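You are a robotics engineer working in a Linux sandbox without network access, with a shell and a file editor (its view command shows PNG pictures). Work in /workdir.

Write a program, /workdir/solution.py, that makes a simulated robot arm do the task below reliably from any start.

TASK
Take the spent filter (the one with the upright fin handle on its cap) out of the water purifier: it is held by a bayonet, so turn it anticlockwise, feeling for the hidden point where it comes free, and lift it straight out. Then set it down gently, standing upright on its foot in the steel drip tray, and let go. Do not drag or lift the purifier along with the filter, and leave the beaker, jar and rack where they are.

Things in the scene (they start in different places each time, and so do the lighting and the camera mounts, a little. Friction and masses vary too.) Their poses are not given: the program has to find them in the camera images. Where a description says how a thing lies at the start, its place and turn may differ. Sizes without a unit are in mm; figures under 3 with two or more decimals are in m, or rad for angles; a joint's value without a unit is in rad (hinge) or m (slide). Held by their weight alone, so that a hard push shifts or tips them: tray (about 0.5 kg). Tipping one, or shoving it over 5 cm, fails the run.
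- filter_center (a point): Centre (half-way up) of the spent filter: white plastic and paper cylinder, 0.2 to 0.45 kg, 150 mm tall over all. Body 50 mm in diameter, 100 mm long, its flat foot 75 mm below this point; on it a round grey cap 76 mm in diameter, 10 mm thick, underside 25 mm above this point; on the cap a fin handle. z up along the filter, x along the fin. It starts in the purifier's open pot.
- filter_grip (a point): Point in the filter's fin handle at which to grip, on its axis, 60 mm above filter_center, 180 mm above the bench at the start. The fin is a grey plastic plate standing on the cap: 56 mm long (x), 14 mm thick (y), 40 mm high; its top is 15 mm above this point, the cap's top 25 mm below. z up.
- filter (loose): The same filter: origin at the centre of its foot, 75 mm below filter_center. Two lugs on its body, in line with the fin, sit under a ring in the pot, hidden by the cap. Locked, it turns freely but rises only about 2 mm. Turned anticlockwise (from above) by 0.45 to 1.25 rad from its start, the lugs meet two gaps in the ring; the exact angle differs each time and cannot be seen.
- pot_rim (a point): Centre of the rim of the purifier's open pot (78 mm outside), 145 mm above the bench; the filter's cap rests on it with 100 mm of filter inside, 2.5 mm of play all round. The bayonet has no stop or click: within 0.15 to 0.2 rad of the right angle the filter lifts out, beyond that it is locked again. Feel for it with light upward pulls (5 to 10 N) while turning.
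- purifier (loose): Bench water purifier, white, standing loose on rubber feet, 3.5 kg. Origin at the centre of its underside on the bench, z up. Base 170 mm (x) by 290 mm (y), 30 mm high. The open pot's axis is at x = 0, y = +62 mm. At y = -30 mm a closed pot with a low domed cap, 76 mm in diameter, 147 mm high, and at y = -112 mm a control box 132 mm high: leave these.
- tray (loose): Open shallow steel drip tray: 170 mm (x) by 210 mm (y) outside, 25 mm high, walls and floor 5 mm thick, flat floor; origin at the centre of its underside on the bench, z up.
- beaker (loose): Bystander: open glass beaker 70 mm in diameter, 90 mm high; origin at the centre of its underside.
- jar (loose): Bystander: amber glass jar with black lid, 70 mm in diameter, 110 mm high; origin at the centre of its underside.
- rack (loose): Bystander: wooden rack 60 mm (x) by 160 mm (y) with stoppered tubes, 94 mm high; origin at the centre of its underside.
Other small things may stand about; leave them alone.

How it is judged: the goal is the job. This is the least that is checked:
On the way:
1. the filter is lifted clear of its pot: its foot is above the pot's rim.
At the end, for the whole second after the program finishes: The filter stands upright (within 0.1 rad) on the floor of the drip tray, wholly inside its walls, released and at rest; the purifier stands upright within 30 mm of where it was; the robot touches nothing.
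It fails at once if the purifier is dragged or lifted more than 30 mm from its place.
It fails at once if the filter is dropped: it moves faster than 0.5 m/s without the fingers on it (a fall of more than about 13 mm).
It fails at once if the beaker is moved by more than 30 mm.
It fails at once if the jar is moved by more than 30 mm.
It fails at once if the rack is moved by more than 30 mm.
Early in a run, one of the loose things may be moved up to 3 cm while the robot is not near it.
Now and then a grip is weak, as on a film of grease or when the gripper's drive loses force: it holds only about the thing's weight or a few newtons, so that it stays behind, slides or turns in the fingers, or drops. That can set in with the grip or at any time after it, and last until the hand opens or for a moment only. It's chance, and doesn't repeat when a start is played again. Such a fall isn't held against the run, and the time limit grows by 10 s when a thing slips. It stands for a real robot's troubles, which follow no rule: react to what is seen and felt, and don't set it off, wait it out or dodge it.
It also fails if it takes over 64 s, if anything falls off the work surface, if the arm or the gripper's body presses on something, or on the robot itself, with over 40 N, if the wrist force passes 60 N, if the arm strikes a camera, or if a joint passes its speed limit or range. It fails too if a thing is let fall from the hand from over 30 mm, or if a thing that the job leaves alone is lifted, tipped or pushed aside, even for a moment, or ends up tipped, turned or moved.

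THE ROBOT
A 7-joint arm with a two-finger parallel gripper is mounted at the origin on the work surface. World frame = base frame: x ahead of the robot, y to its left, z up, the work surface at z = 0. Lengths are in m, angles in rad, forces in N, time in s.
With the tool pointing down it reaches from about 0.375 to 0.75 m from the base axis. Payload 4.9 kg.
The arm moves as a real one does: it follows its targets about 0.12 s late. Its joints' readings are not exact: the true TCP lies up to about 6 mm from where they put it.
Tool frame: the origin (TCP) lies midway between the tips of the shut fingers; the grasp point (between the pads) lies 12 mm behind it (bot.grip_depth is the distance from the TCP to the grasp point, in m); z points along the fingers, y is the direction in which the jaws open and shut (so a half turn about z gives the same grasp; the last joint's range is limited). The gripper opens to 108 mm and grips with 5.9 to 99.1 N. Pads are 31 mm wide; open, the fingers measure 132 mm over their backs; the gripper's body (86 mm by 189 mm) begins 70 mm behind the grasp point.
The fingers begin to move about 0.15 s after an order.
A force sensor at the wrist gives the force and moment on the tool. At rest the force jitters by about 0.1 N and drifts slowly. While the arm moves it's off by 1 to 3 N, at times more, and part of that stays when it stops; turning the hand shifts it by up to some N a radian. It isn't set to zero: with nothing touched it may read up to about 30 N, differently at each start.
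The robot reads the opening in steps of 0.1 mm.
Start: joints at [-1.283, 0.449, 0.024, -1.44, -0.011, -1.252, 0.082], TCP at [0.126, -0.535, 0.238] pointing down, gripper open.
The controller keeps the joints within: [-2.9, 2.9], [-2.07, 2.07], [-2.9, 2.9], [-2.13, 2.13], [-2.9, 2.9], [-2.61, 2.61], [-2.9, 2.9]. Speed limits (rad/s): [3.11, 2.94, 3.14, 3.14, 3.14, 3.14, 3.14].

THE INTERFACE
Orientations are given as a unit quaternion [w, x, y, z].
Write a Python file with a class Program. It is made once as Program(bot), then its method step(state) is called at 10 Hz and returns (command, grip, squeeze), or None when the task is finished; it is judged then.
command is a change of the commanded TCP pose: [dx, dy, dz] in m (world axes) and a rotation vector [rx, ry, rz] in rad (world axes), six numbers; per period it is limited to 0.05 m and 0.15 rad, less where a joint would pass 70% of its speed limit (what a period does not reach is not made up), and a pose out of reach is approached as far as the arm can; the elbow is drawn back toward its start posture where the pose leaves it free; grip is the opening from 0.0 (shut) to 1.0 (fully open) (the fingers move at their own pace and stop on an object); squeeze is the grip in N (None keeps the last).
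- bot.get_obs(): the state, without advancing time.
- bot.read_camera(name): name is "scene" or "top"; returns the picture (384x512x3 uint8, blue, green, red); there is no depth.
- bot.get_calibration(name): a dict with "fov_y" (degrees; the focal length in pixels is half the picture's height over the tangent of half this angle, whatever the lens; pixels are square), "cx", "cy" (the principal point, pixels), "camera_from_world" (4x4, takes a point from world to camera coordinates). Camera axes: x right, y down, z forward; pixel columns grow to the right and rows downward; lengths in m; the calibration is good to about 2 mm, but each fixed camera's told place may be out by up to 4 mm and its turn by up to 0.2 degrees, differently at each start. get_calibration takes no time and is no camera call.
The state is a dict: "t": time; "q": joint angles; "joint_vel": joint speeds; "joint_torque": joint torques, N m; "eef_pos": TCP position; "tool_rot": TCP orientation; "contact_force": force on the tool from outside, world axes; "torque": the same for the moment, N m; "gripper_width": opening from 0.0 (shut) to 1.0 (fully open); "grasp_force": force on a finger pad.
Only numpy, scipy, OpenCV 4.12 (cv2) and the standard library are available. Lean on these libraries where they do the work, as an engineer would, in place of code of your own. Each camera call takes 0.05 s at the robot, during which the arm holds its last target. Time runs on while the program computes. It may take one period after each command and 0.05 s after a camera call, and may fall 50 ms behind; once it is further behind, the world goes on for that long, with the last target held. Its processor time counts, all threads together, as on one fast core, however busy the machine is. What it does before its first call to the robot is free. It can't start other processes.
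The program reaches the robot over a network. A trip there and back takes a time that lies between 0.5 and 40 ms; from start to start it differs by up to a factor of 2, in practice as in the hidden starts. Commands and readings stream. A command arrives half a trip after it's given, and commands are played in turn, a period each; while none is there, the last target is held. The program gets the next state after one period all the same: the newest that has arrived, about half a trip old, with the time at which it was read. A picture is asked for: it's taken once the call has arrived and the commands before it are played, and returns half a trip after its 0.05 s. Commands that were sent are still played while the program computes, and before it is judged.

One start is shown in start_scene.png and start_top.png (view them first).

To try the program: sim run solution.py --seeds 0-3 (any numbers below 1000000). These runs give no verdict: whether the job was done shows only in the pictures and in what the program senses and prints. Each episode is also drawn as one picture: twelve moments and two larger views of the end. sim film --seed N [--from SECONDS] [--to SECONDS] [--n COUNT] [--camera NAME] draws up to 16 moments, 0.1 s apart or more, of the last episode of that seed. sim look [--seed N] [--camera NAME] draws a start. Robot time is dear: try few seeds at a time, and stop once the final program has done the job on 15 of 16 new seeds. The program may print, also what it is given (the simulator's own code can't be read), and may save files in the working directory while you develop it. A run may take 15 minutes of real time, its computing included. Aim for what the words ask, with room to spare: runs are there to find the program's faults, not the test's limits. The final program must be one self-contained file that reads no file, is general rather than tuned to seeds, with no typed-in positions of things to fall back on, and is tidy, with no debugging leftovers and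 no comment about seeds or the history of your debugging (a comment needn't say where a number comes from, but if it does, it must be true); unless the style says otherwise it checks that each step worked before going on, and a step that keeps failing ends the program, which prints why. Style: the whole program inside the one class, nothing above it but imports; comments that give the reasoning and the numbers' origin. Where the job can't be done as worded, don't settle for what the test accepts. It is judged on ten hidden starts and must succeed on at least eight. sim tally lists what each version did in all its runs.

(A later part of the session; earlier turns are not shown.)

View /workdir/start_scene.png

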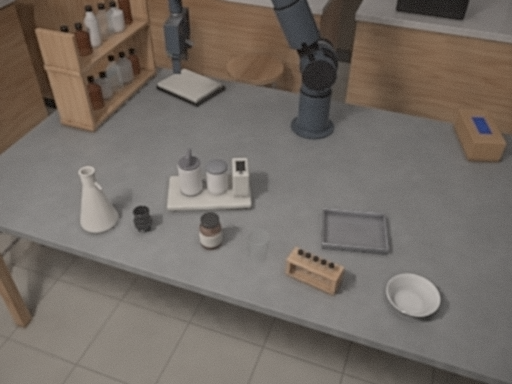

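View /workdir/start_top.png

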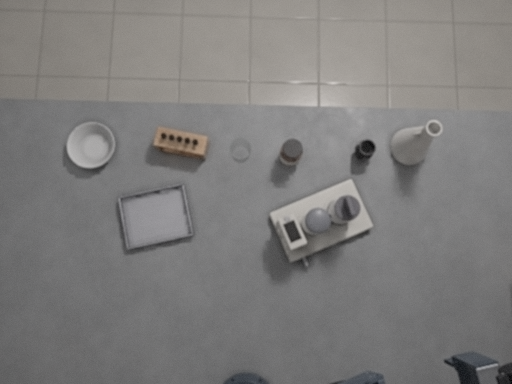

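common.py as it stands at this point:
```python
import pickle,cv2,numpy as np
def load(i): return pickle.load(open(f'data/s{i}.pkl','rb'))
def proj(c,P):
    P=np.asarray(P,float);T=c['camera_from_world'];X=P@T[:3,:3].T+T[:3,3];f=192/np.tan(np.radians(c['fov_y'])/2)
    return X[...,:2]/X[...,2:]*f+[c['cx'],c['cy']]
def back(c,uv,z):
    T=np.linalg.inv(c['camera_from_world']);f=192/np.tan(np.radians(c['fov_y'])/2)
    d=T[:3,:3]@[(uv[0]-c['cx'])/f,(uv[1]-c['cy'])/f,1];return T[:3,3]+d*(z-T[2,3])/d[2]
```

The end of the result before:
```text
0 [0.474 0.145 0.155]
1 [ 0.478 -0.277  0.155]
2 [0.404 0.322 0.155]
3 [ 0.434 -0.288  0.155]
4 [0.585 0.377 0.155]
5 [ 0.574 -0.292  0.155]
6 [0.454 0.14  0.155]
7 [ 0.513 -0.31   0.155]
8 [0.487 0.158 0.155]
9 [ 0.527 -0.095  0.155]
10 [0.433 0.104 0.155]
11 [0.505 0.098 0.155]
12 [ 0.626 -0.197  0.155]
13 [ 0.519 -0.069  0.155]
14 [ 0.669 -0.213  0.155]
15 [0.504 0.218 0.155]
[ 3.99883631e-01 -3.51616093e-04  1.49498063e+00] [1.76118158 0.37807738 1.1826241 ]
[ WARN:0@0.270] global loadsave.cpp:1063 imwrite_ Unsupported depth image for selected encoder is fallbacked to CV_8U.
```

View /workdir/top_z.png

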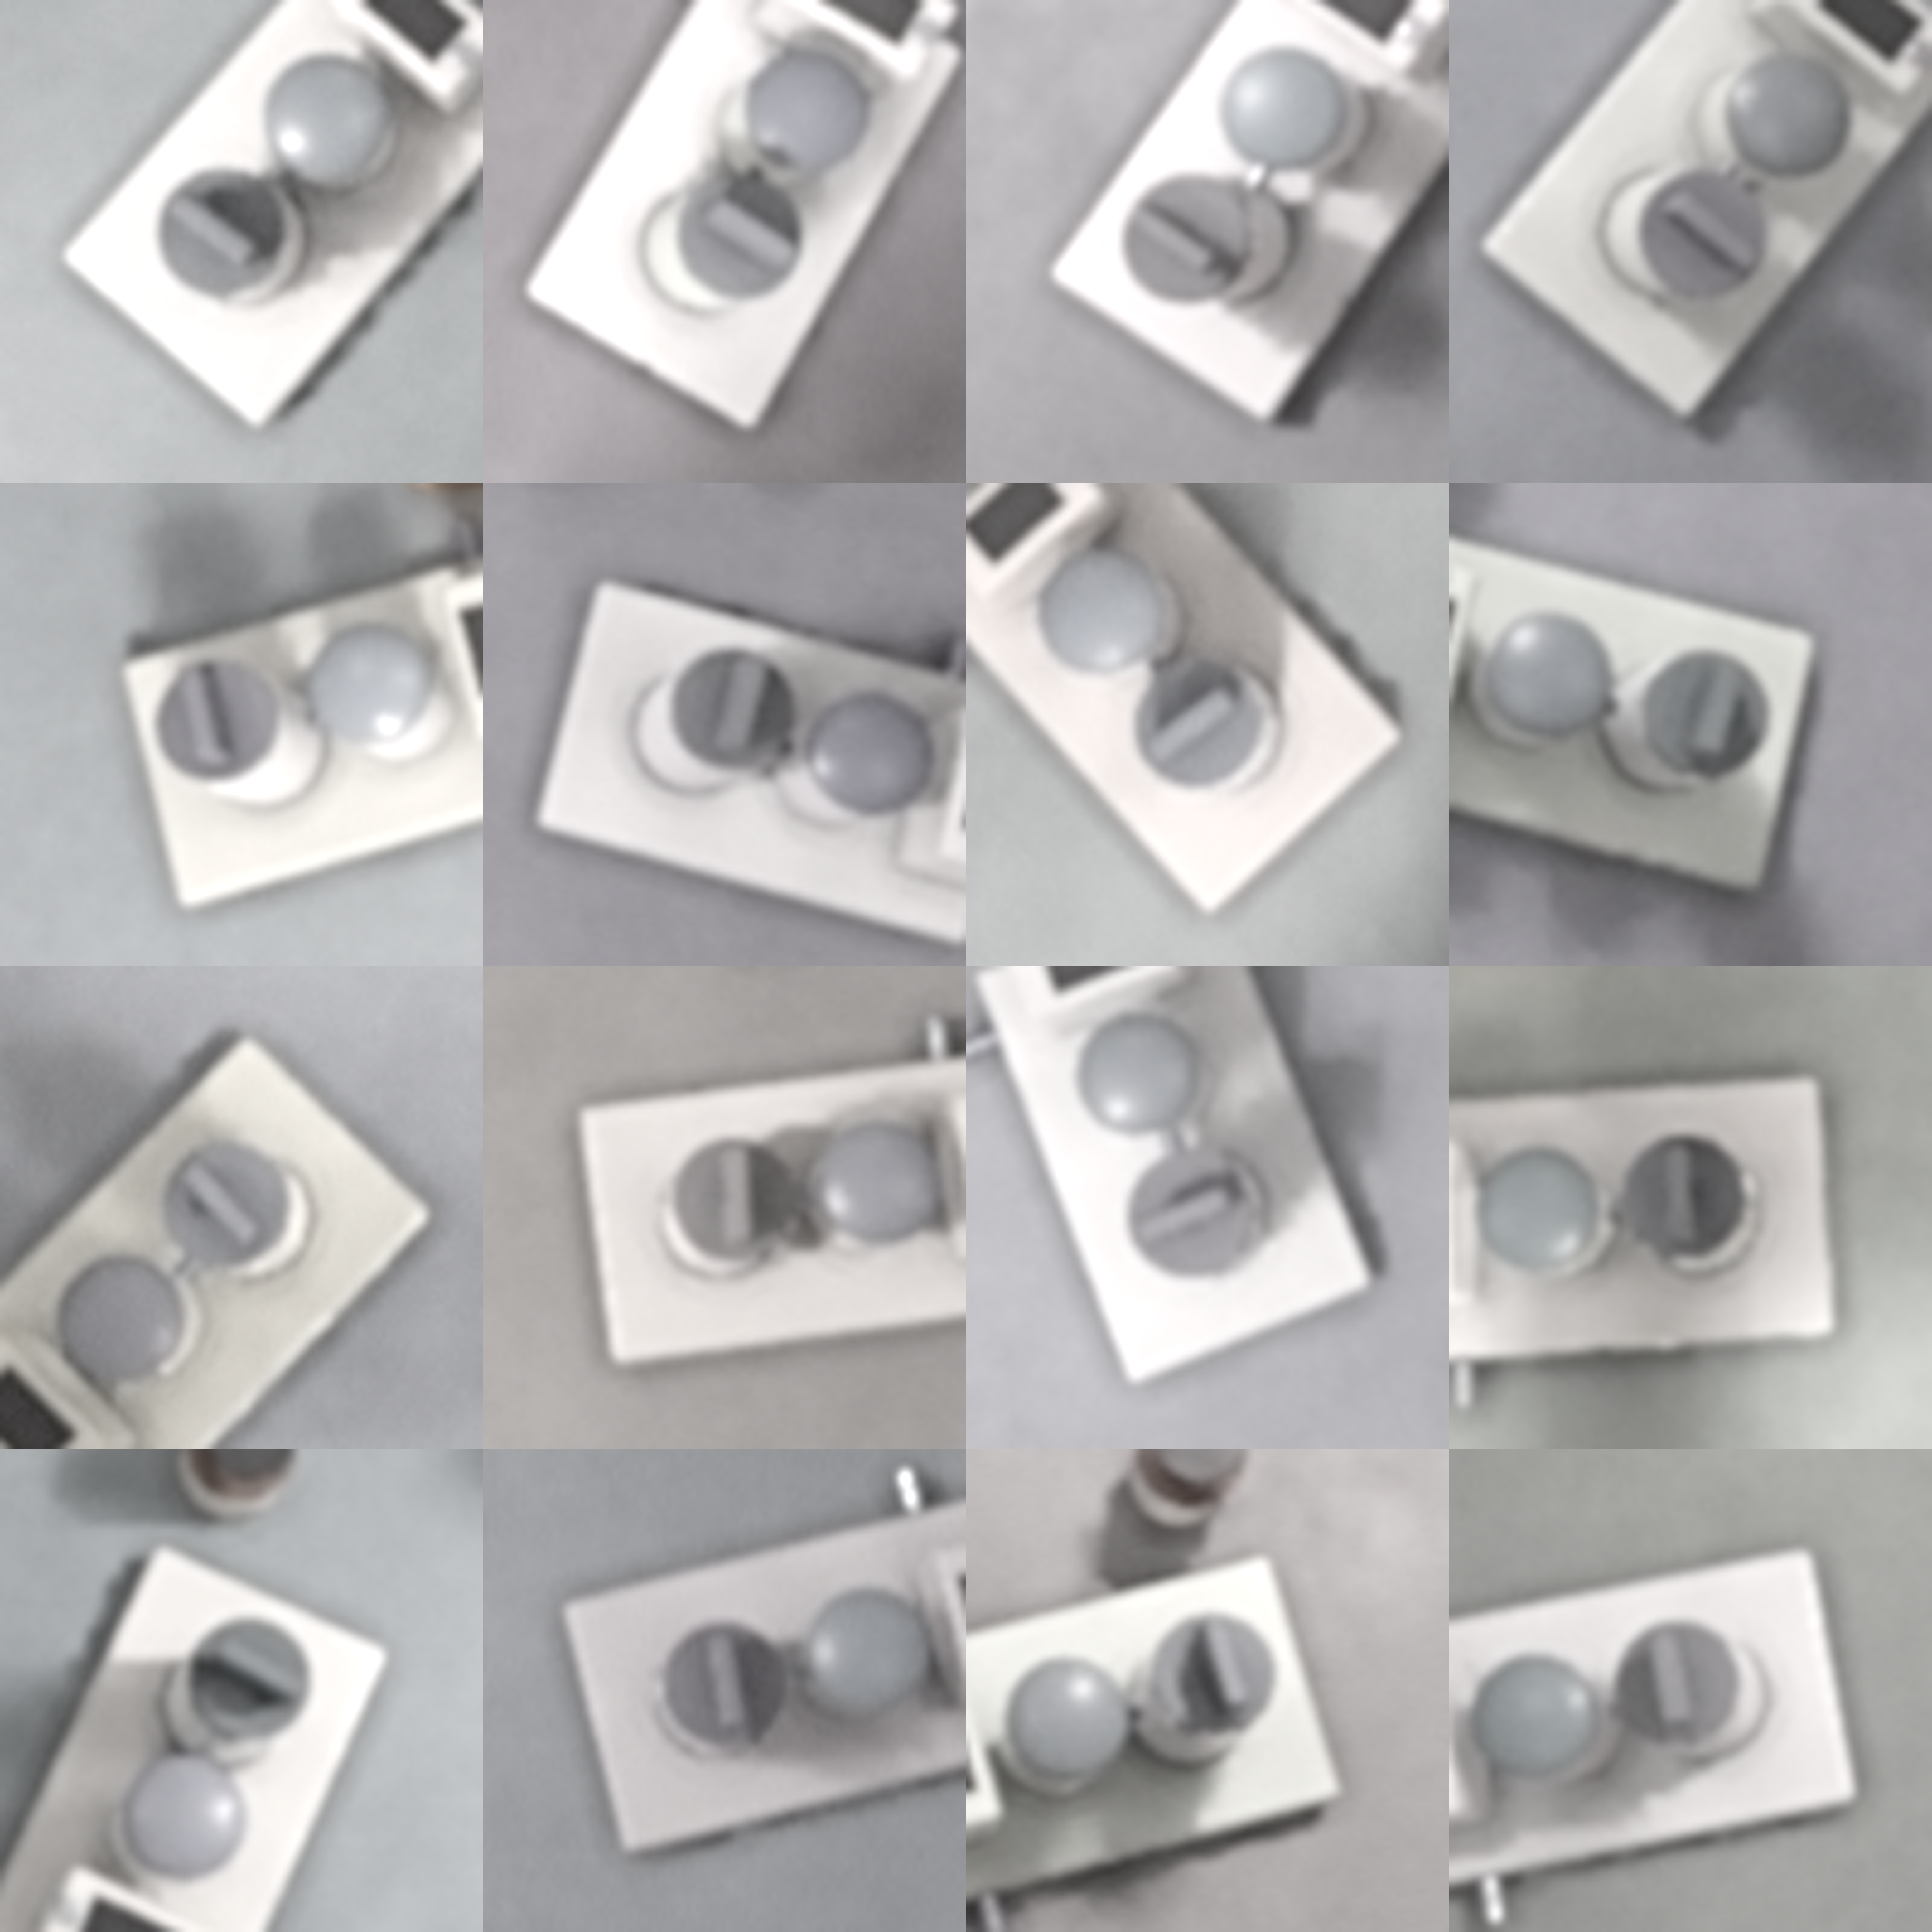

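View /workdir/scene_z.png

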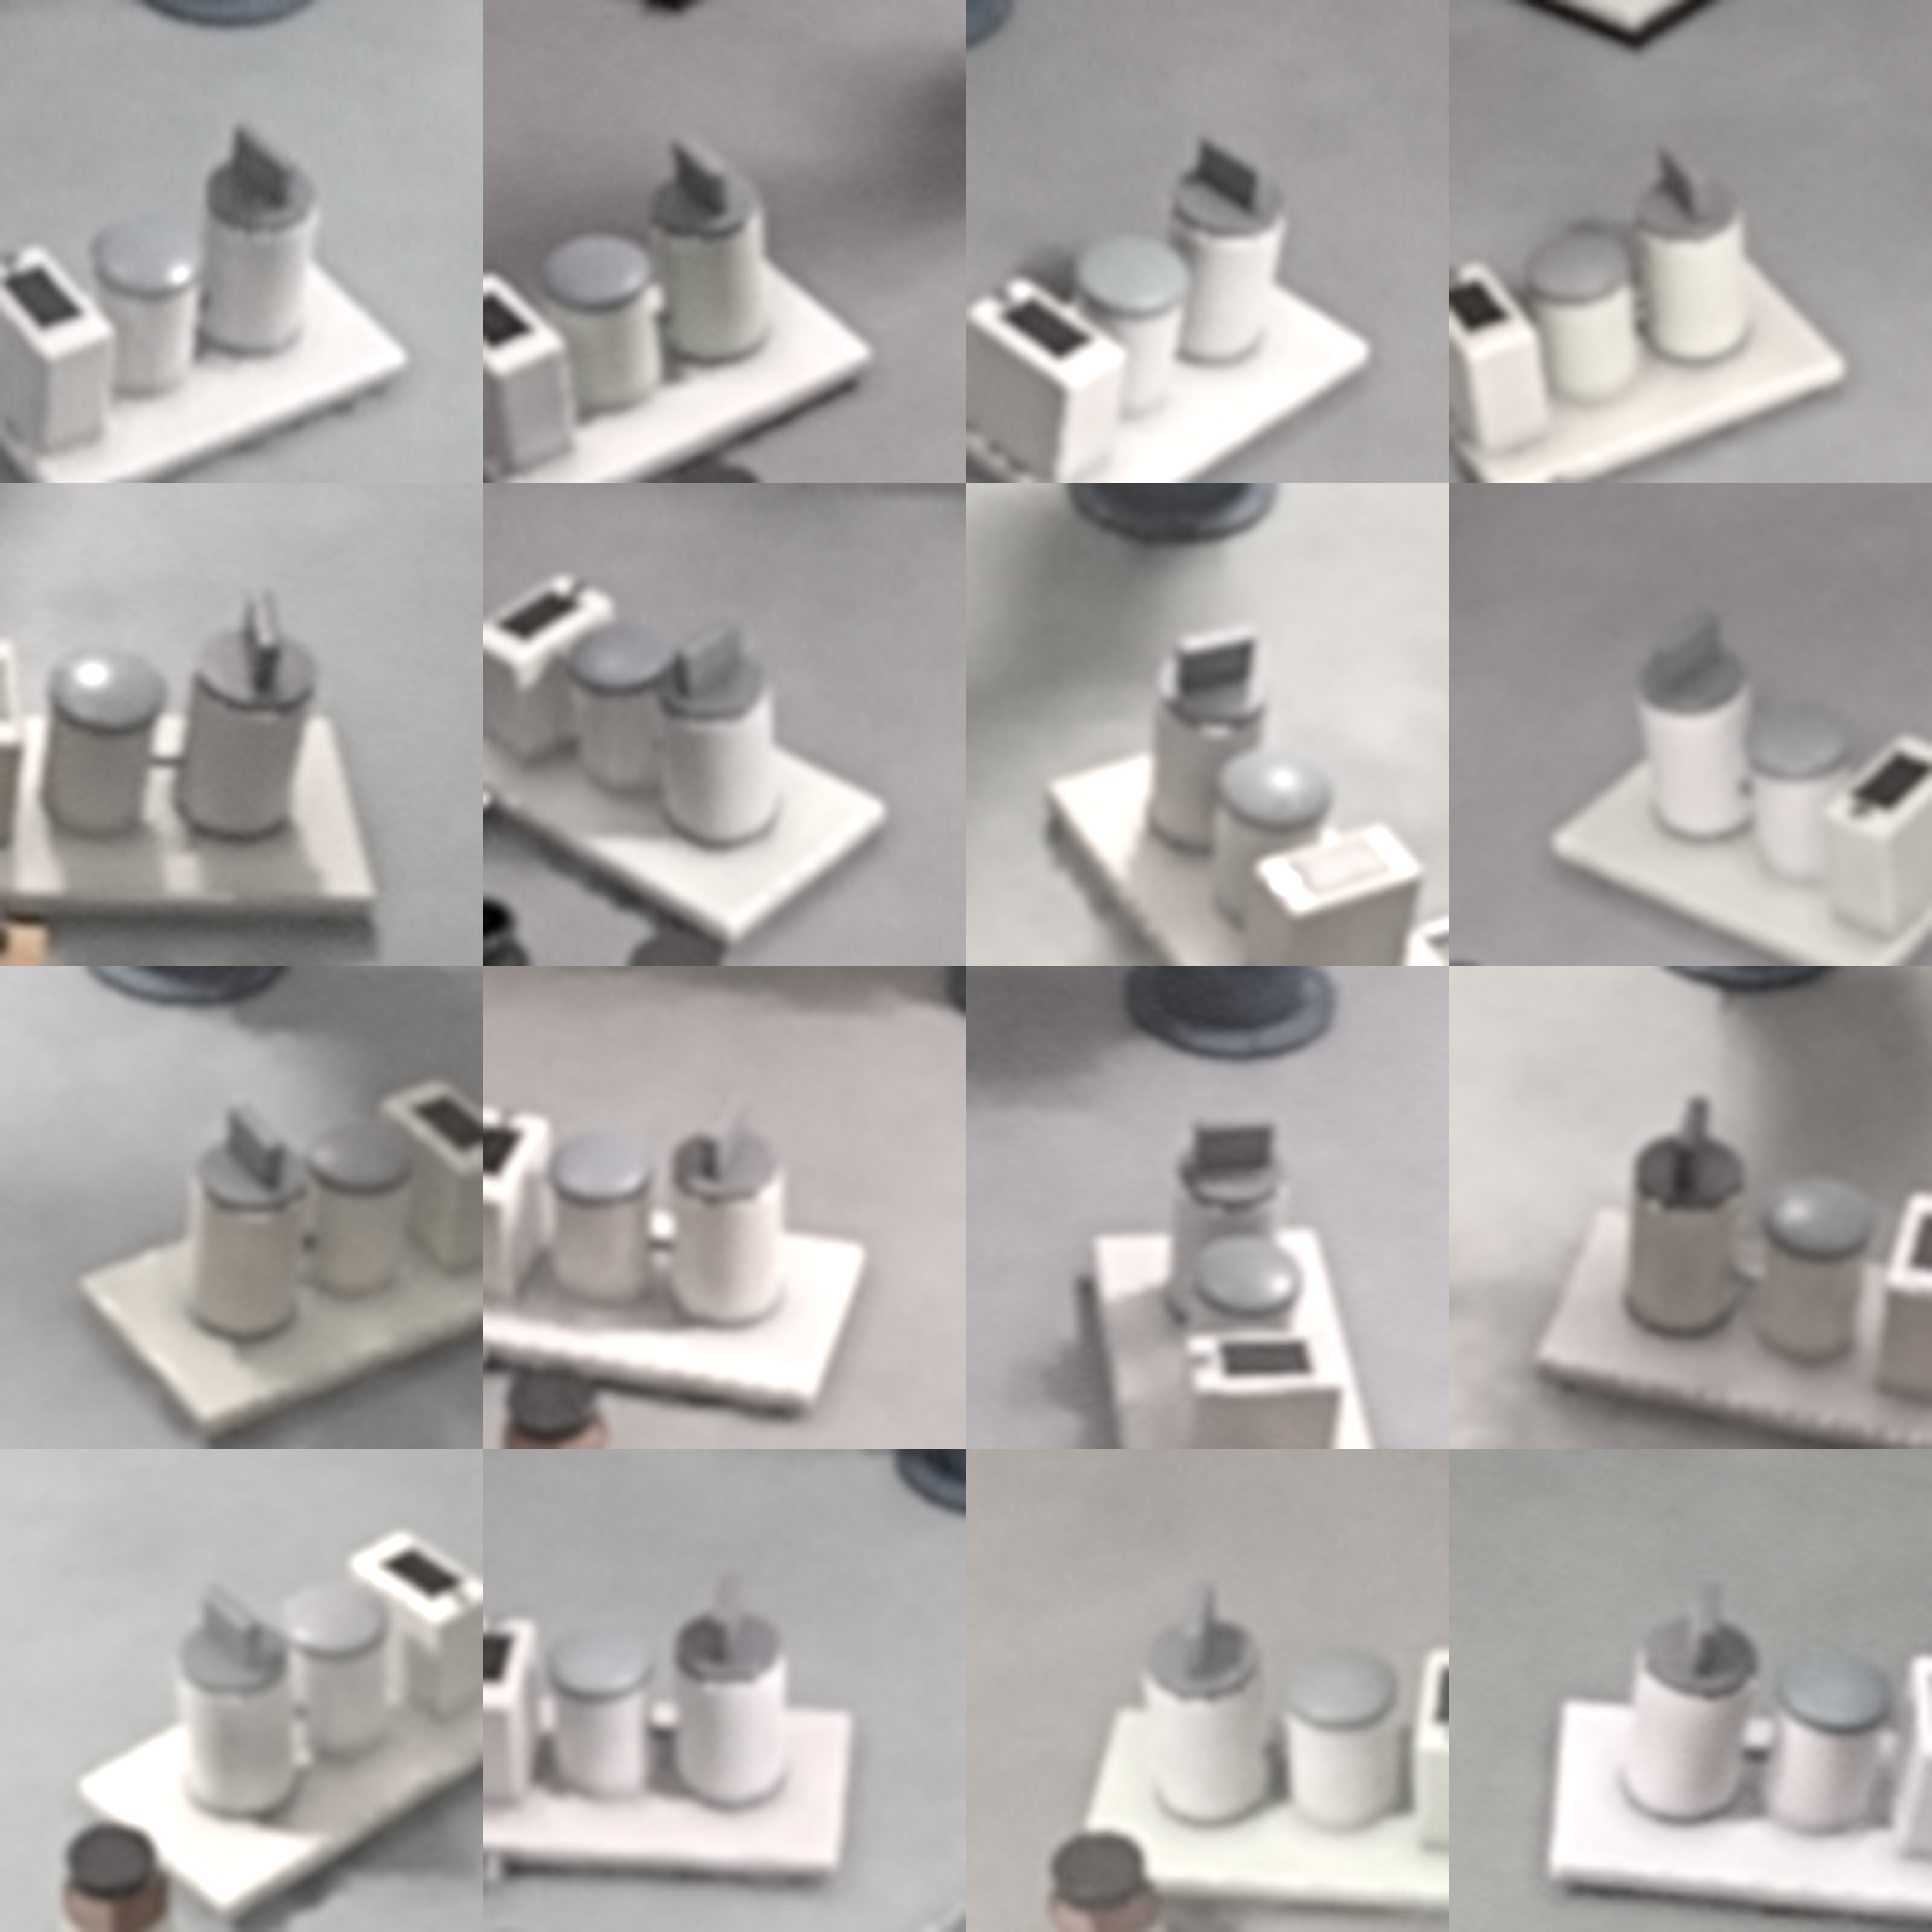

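```bash
cd /workdir; cat > vis.py <<'E'
from common import *
from scipy import optimize, ndimage
import time
def rect(w,h,z,sign,cx=0,cy=0,step=.008):
    out=[]
    for n,half,ln in(((1,0),w/2,h),((-1,0),w/2,h),((0,1),h/2,w),((0,-1),h/2,w)):
        k=max(2,int(ln/step))
        for s in (np.arange(k)+.5)/k*ln-ln/2:
            out.append([cx+n[0]*half-n[1]*s,cy+n[1]*half+n[0]*s,z,sign*n[0],sign*n[1]])
    return np.array(out)
def circ(r,z,sign,cx=0,cy=0,k=36):
    a=np.arange(k)*2*np.pi/k
    return np.c_[cx+r*np.cos(a),cy+r*np.sin(a),np.full(k,z),sign*np.cos(a),sign*np.sin(a)]
def place(m,p):
    c,s=np.cos(p[2]),np.sin(p[2]);R=np.array([[c,-s],[s,c]])
    return np.c_[m[:,:2]@R.T+p[:2],m[:,2]],np.c_[m[:,3:]@R.T,np.zeros(len(m))]
def view(d,n):
    g=np.log(np.mean(d[n],(0,3)).astype(np.float32)+10)
    return g,d[n+'_cal']
def samp(g,uv): return ndimage.map_coordinates(g,[uv[...,1],uv[...,0]],order=1,mode='nearest')
def score(v,m,p,w=1.,sat=.25):
    g,c=v;P,N=place(m,p);uv=proj(c,P)
    t=proj(c,P+1e-3*np.cross([0,0,1],N))-uv;n=np.c_[-t[:,1],t[:,0]]*-1
    n/=np.linalg.norm(n,axis=1)[:,None]
    n*=np.sign(np.sum(n*(proj(c,P+1e-3*N)-uv),1))[:,None]
    return np.mean(np.tanh((samp(g,uv+w*n)-samp(g,uv-w*n))/sat))
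def refine(vs,m,p,w=1.):
    p=np.array(p,float);S=np.array([.003,.003,.03])
    r=optimize.minimize(lambda x:-np.mean([score(v,m,p+x*S,w) for v in vs]),np.zeros(3),method='Nelder-Mead',options=dict(initial_simplex=np.vstack([np.zeros(3),np.eye(3)]),xatol=.03,fatol=1e-3))
    return p+r.x*S,-r.fun
def search(v,m,yaws):
    g,c=v;h=.004;xs=np.arange(.1,.95,h);ys=np.arange(-.7,.7,h);X,Y=np.meshgrid(xs,ys,indexing='ij')
    zs=np.unique(m[:,2]);G={}
    for z in zs:
        uv=proj(c,np.dstack([X,Y,np.full_like(X,z)])).astype(np.float32)
        r=cv2.GaussianBlur(cv2.remap(g,uv,None,cv2.INTER_LINEAR,borderMode=cv2.BORDER_REPLICATE),(0,0),.7)
        gx,gy=np.gradient(r);k=1/np.sqrt(gx*gx+gy*gy+.04**2);G[z]=(gx*k,gy*k)
    R=43;best=[]
    for a in yaws:
        P,N=place(m,[0,0,a]);acc=np.zeros((len(xs)-2*R,len(ys)-2*R),np.float32)
        for (i,j),z,n in zip(np.rint(P[:,:2]/h).astype(int)+R,P[:,2],N):
            for k in(0,1): acc=cv2.scaleAdd(G[z][k][i:i+acc.shape[0],j:j+acc.shape[1]],n[k],acc)
        i,j=np.unravel_index(acc.argmax(),acc.shape);best.append((acc[i,j]/len(m),xs[i+R],ys[j+R],a))
    best.sort(reverse=True);return best
PUR=np.vstack([rect(.17,.29,.03,-1,step=.012),circ(.038,.153,1,0,.062,24),circ(.038,.137,1,0,-.03,24),rect(.056,.032,.132,1,0,-.112)])
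TRAY=np.vstack([rect(.172,.212,.025,1,step=.012),rect(.152,.192,.015,-1,step=.012)])
if __name__=='__main__':
    L=[];T=[];res={}
    for i in range(16):
        d=load(i);vt,vs=view(d,'top'),view(d,'scene');t0=time.time()
        b=search(vt,PUR,np.arange(90)*2*np.pi/90);p,s=refine([vt],PUR,b[0][1:]);t1=time.time()-t0
        alt=[x[0] for x in b if abs((x[3]-b[0][3]+np.pi)%(2*np.pi)-np.pi)>.3][0]
        p2,s2=refine([vs],PUR,p)
        bt=search(vt,TRAY,np.arange(45)*np.pi/45);q,sq=refine([vt],TRAY,bt[0][1:]);q2,sq2=refine([vs],TRAY,q)
        altt=[x[0] for x in bt if np.hypot(x[1]-q[0],x[2]-q[1])>.05][:1]
        print(i,p.round(3),'%.2f %.2f %.2f %.2f t%.2f'%(b[0][0],alt,s,s2,t1),((p2-p)*1e3).round(1),'|',q.round(3),'%.2f %.2f %.2f'%(bt[0][0],sq,sq2),np.round(altt,2),((q2-q)*1e3).round(1))
        res[i]=(p,q)
        for (pp,z,LL) in((p,.132,L),(q,.025,T)):
            u=np.linspace(-.17,.17,480);X,Y=np.meshgrid(u,u);m=np.c_[X.ravel(),Y.ravel(),np.full(X.size,z),np.zeros((X.size,2))]
            uv=proj(vt[1],place(m,pp)[0]).reshape(480,480,2).astype(np.float32)
            LL.append(cv2.remap(np.mean(d['top'],0).astype(np.uint8),uv,None,cv2.INTER_CUBIC))
    pickle.dump(res,open('res.pkl','wb'))
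    cv2.imwrite('a.png',np.hstack([np.mean(L,0),np.mean(T,0)]).astype(np.uint8))
    cv2.imwrite('b.png',np.vstack([np.hstack(T[r*4:r*4+4]) for r in range(4)]))
E
python3 vis.py
```

View /workdir/a.png

View /workdir/b.png

```text
0 [0.526 0.112 0.862] 0.77 0.51 0.75 0.50 t0.22 [-7.9  2.1  5.3] | [ 0.573 -0.241  0.186] 0.61 0.47 0.34 [0.43] [12.1  4.2  7.6]
1 [ 0.53  -0.311  1.001] 0.84 0.56 0.77 0.21 t0.21 [-3.5  9.8 -5.3] | [0.61  0.271 3.066] 0.81 0.73 0.43 [0.37] [ 8.7  5.5 -3.4]
2 [0.458 0.292 1.011] 0.89 0.60 0.83 0.40 t0.22 [2.7 7.  0.5] | [ 0.631 -0.174  2.783] 0.68 0.49 0.23 [0.39] [  7.8  -7.  -13.6]
3 [ 0.487 -0.326  0.904] 0.84 0.49 0.75 0.48 t0.20 [ 10.6   5.  -15.3] | [0.612 0.117 2.87 ] 0.81 0.70 0.39 [0.46] [24.1 13.4 28.2]
4 [0.6   0.322 0.299] 0.78 0.48 0.70 0.41 t0.25 [ -1.9  -1.4 -10.3] | [ 0.504 -0.122  2.877] 0.62 0.42 0.53 [0.41] [-6.9 -0.6 17.7]
5 [ 0.561 -0.347  5.991] 0.86 0.51 0.78 0.47 t0.20 [  3.3  -7.6 -12.1] | [0.546 0.155 2.776] 0.65 0.63 0.24 [0.32] [  5.4  -8.7 -10.5]
6 [0.498 0.183 2.322] 0.68 0.50 0.64 0.28 t0.20 [12.3  3.3 -2.6] | [ 0.578 -0.198  3.004] 0.45 0.31 0.48 [0.39] [6.7 7.2 8.6]
7 [ 0.531 -0.251  2.896] 0.85 0.48 0.80 0.52 t0.21 [-0.7  6.3  9.4] | [0.468 0.28  0.258] 0.80 0.59 0.33 [0.4] [11.5 13.  -3.1]
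8 [0.44  0.204 3.981] 0.82 0.61 0.70 0.49 t0.22 [ 17.    3.  -13.9] | [ 0.547 -0.236  3.047] 0.61 0.50 0.48 [0.44] [9.6 5.1 8.9]
9 [ 0.534 -0.159  0.108] 0.68 0.53 0.65 0.55 t0.21 [4.5 5.9 3.8] | [0.476 0.303 0.337] 0.49 0.57 0.48 [0.31] [14.5  8.2 -3.4]
10 [0.485 0.136 1.983] 0.77 0.56 0.68 0.59 t0.21 [10.6  8.5 -4.9] | [ 0.576 -0.312  0.262] 0.58 0.40 0.31 [0.39] [17.6 12.1  4.9]
11 [0.504 0.159 3.202] 0.80 0.56 0.72 0.57 t0.20 [10.3  0.2  3.7] | [ 0.605 -0.195  2.854] 0.57 0.40 0.34 [0.39] [-9.1  5.6 -5. ]
12 [ 0.571 -0.17   4.276] 0.85 0.54 0.79 0.48 t0.21 [11.4  2.5 -6.5] | [0.433 0.324 2.831] 0.68 0.53 0.30 [0.4] [-6.3  1.9 28.6]
13 [ 0.535 -0.127  0.243] 0.67 0.48 0.61 0.54 t0.25 [ 1.3  2.7 -9. ] | [0.599 0.229 2.748] 0.42 0.43 0.23 [0.31] [ 10.9 -15.3 -46.6]
14 [ 0.654 -0.151  3.429] 0.79 0.51 0.76 0.48 t0.20 [13.6  3.7  5.8] | [0.61  0.317 0.179] 0.69 0.64 0.13 [0.38] [ -5.2  -1.5 -10.9]
15 [0.492 0.28  3.355] 0.83 0.47 0.75 0.60 t0.26 [ 12.8   3.6 -12.8] | [ 0.482 -0.272  3.017] 0.61 0.64 0.25 [0.37] [-5.9  9.9 15.6]
```

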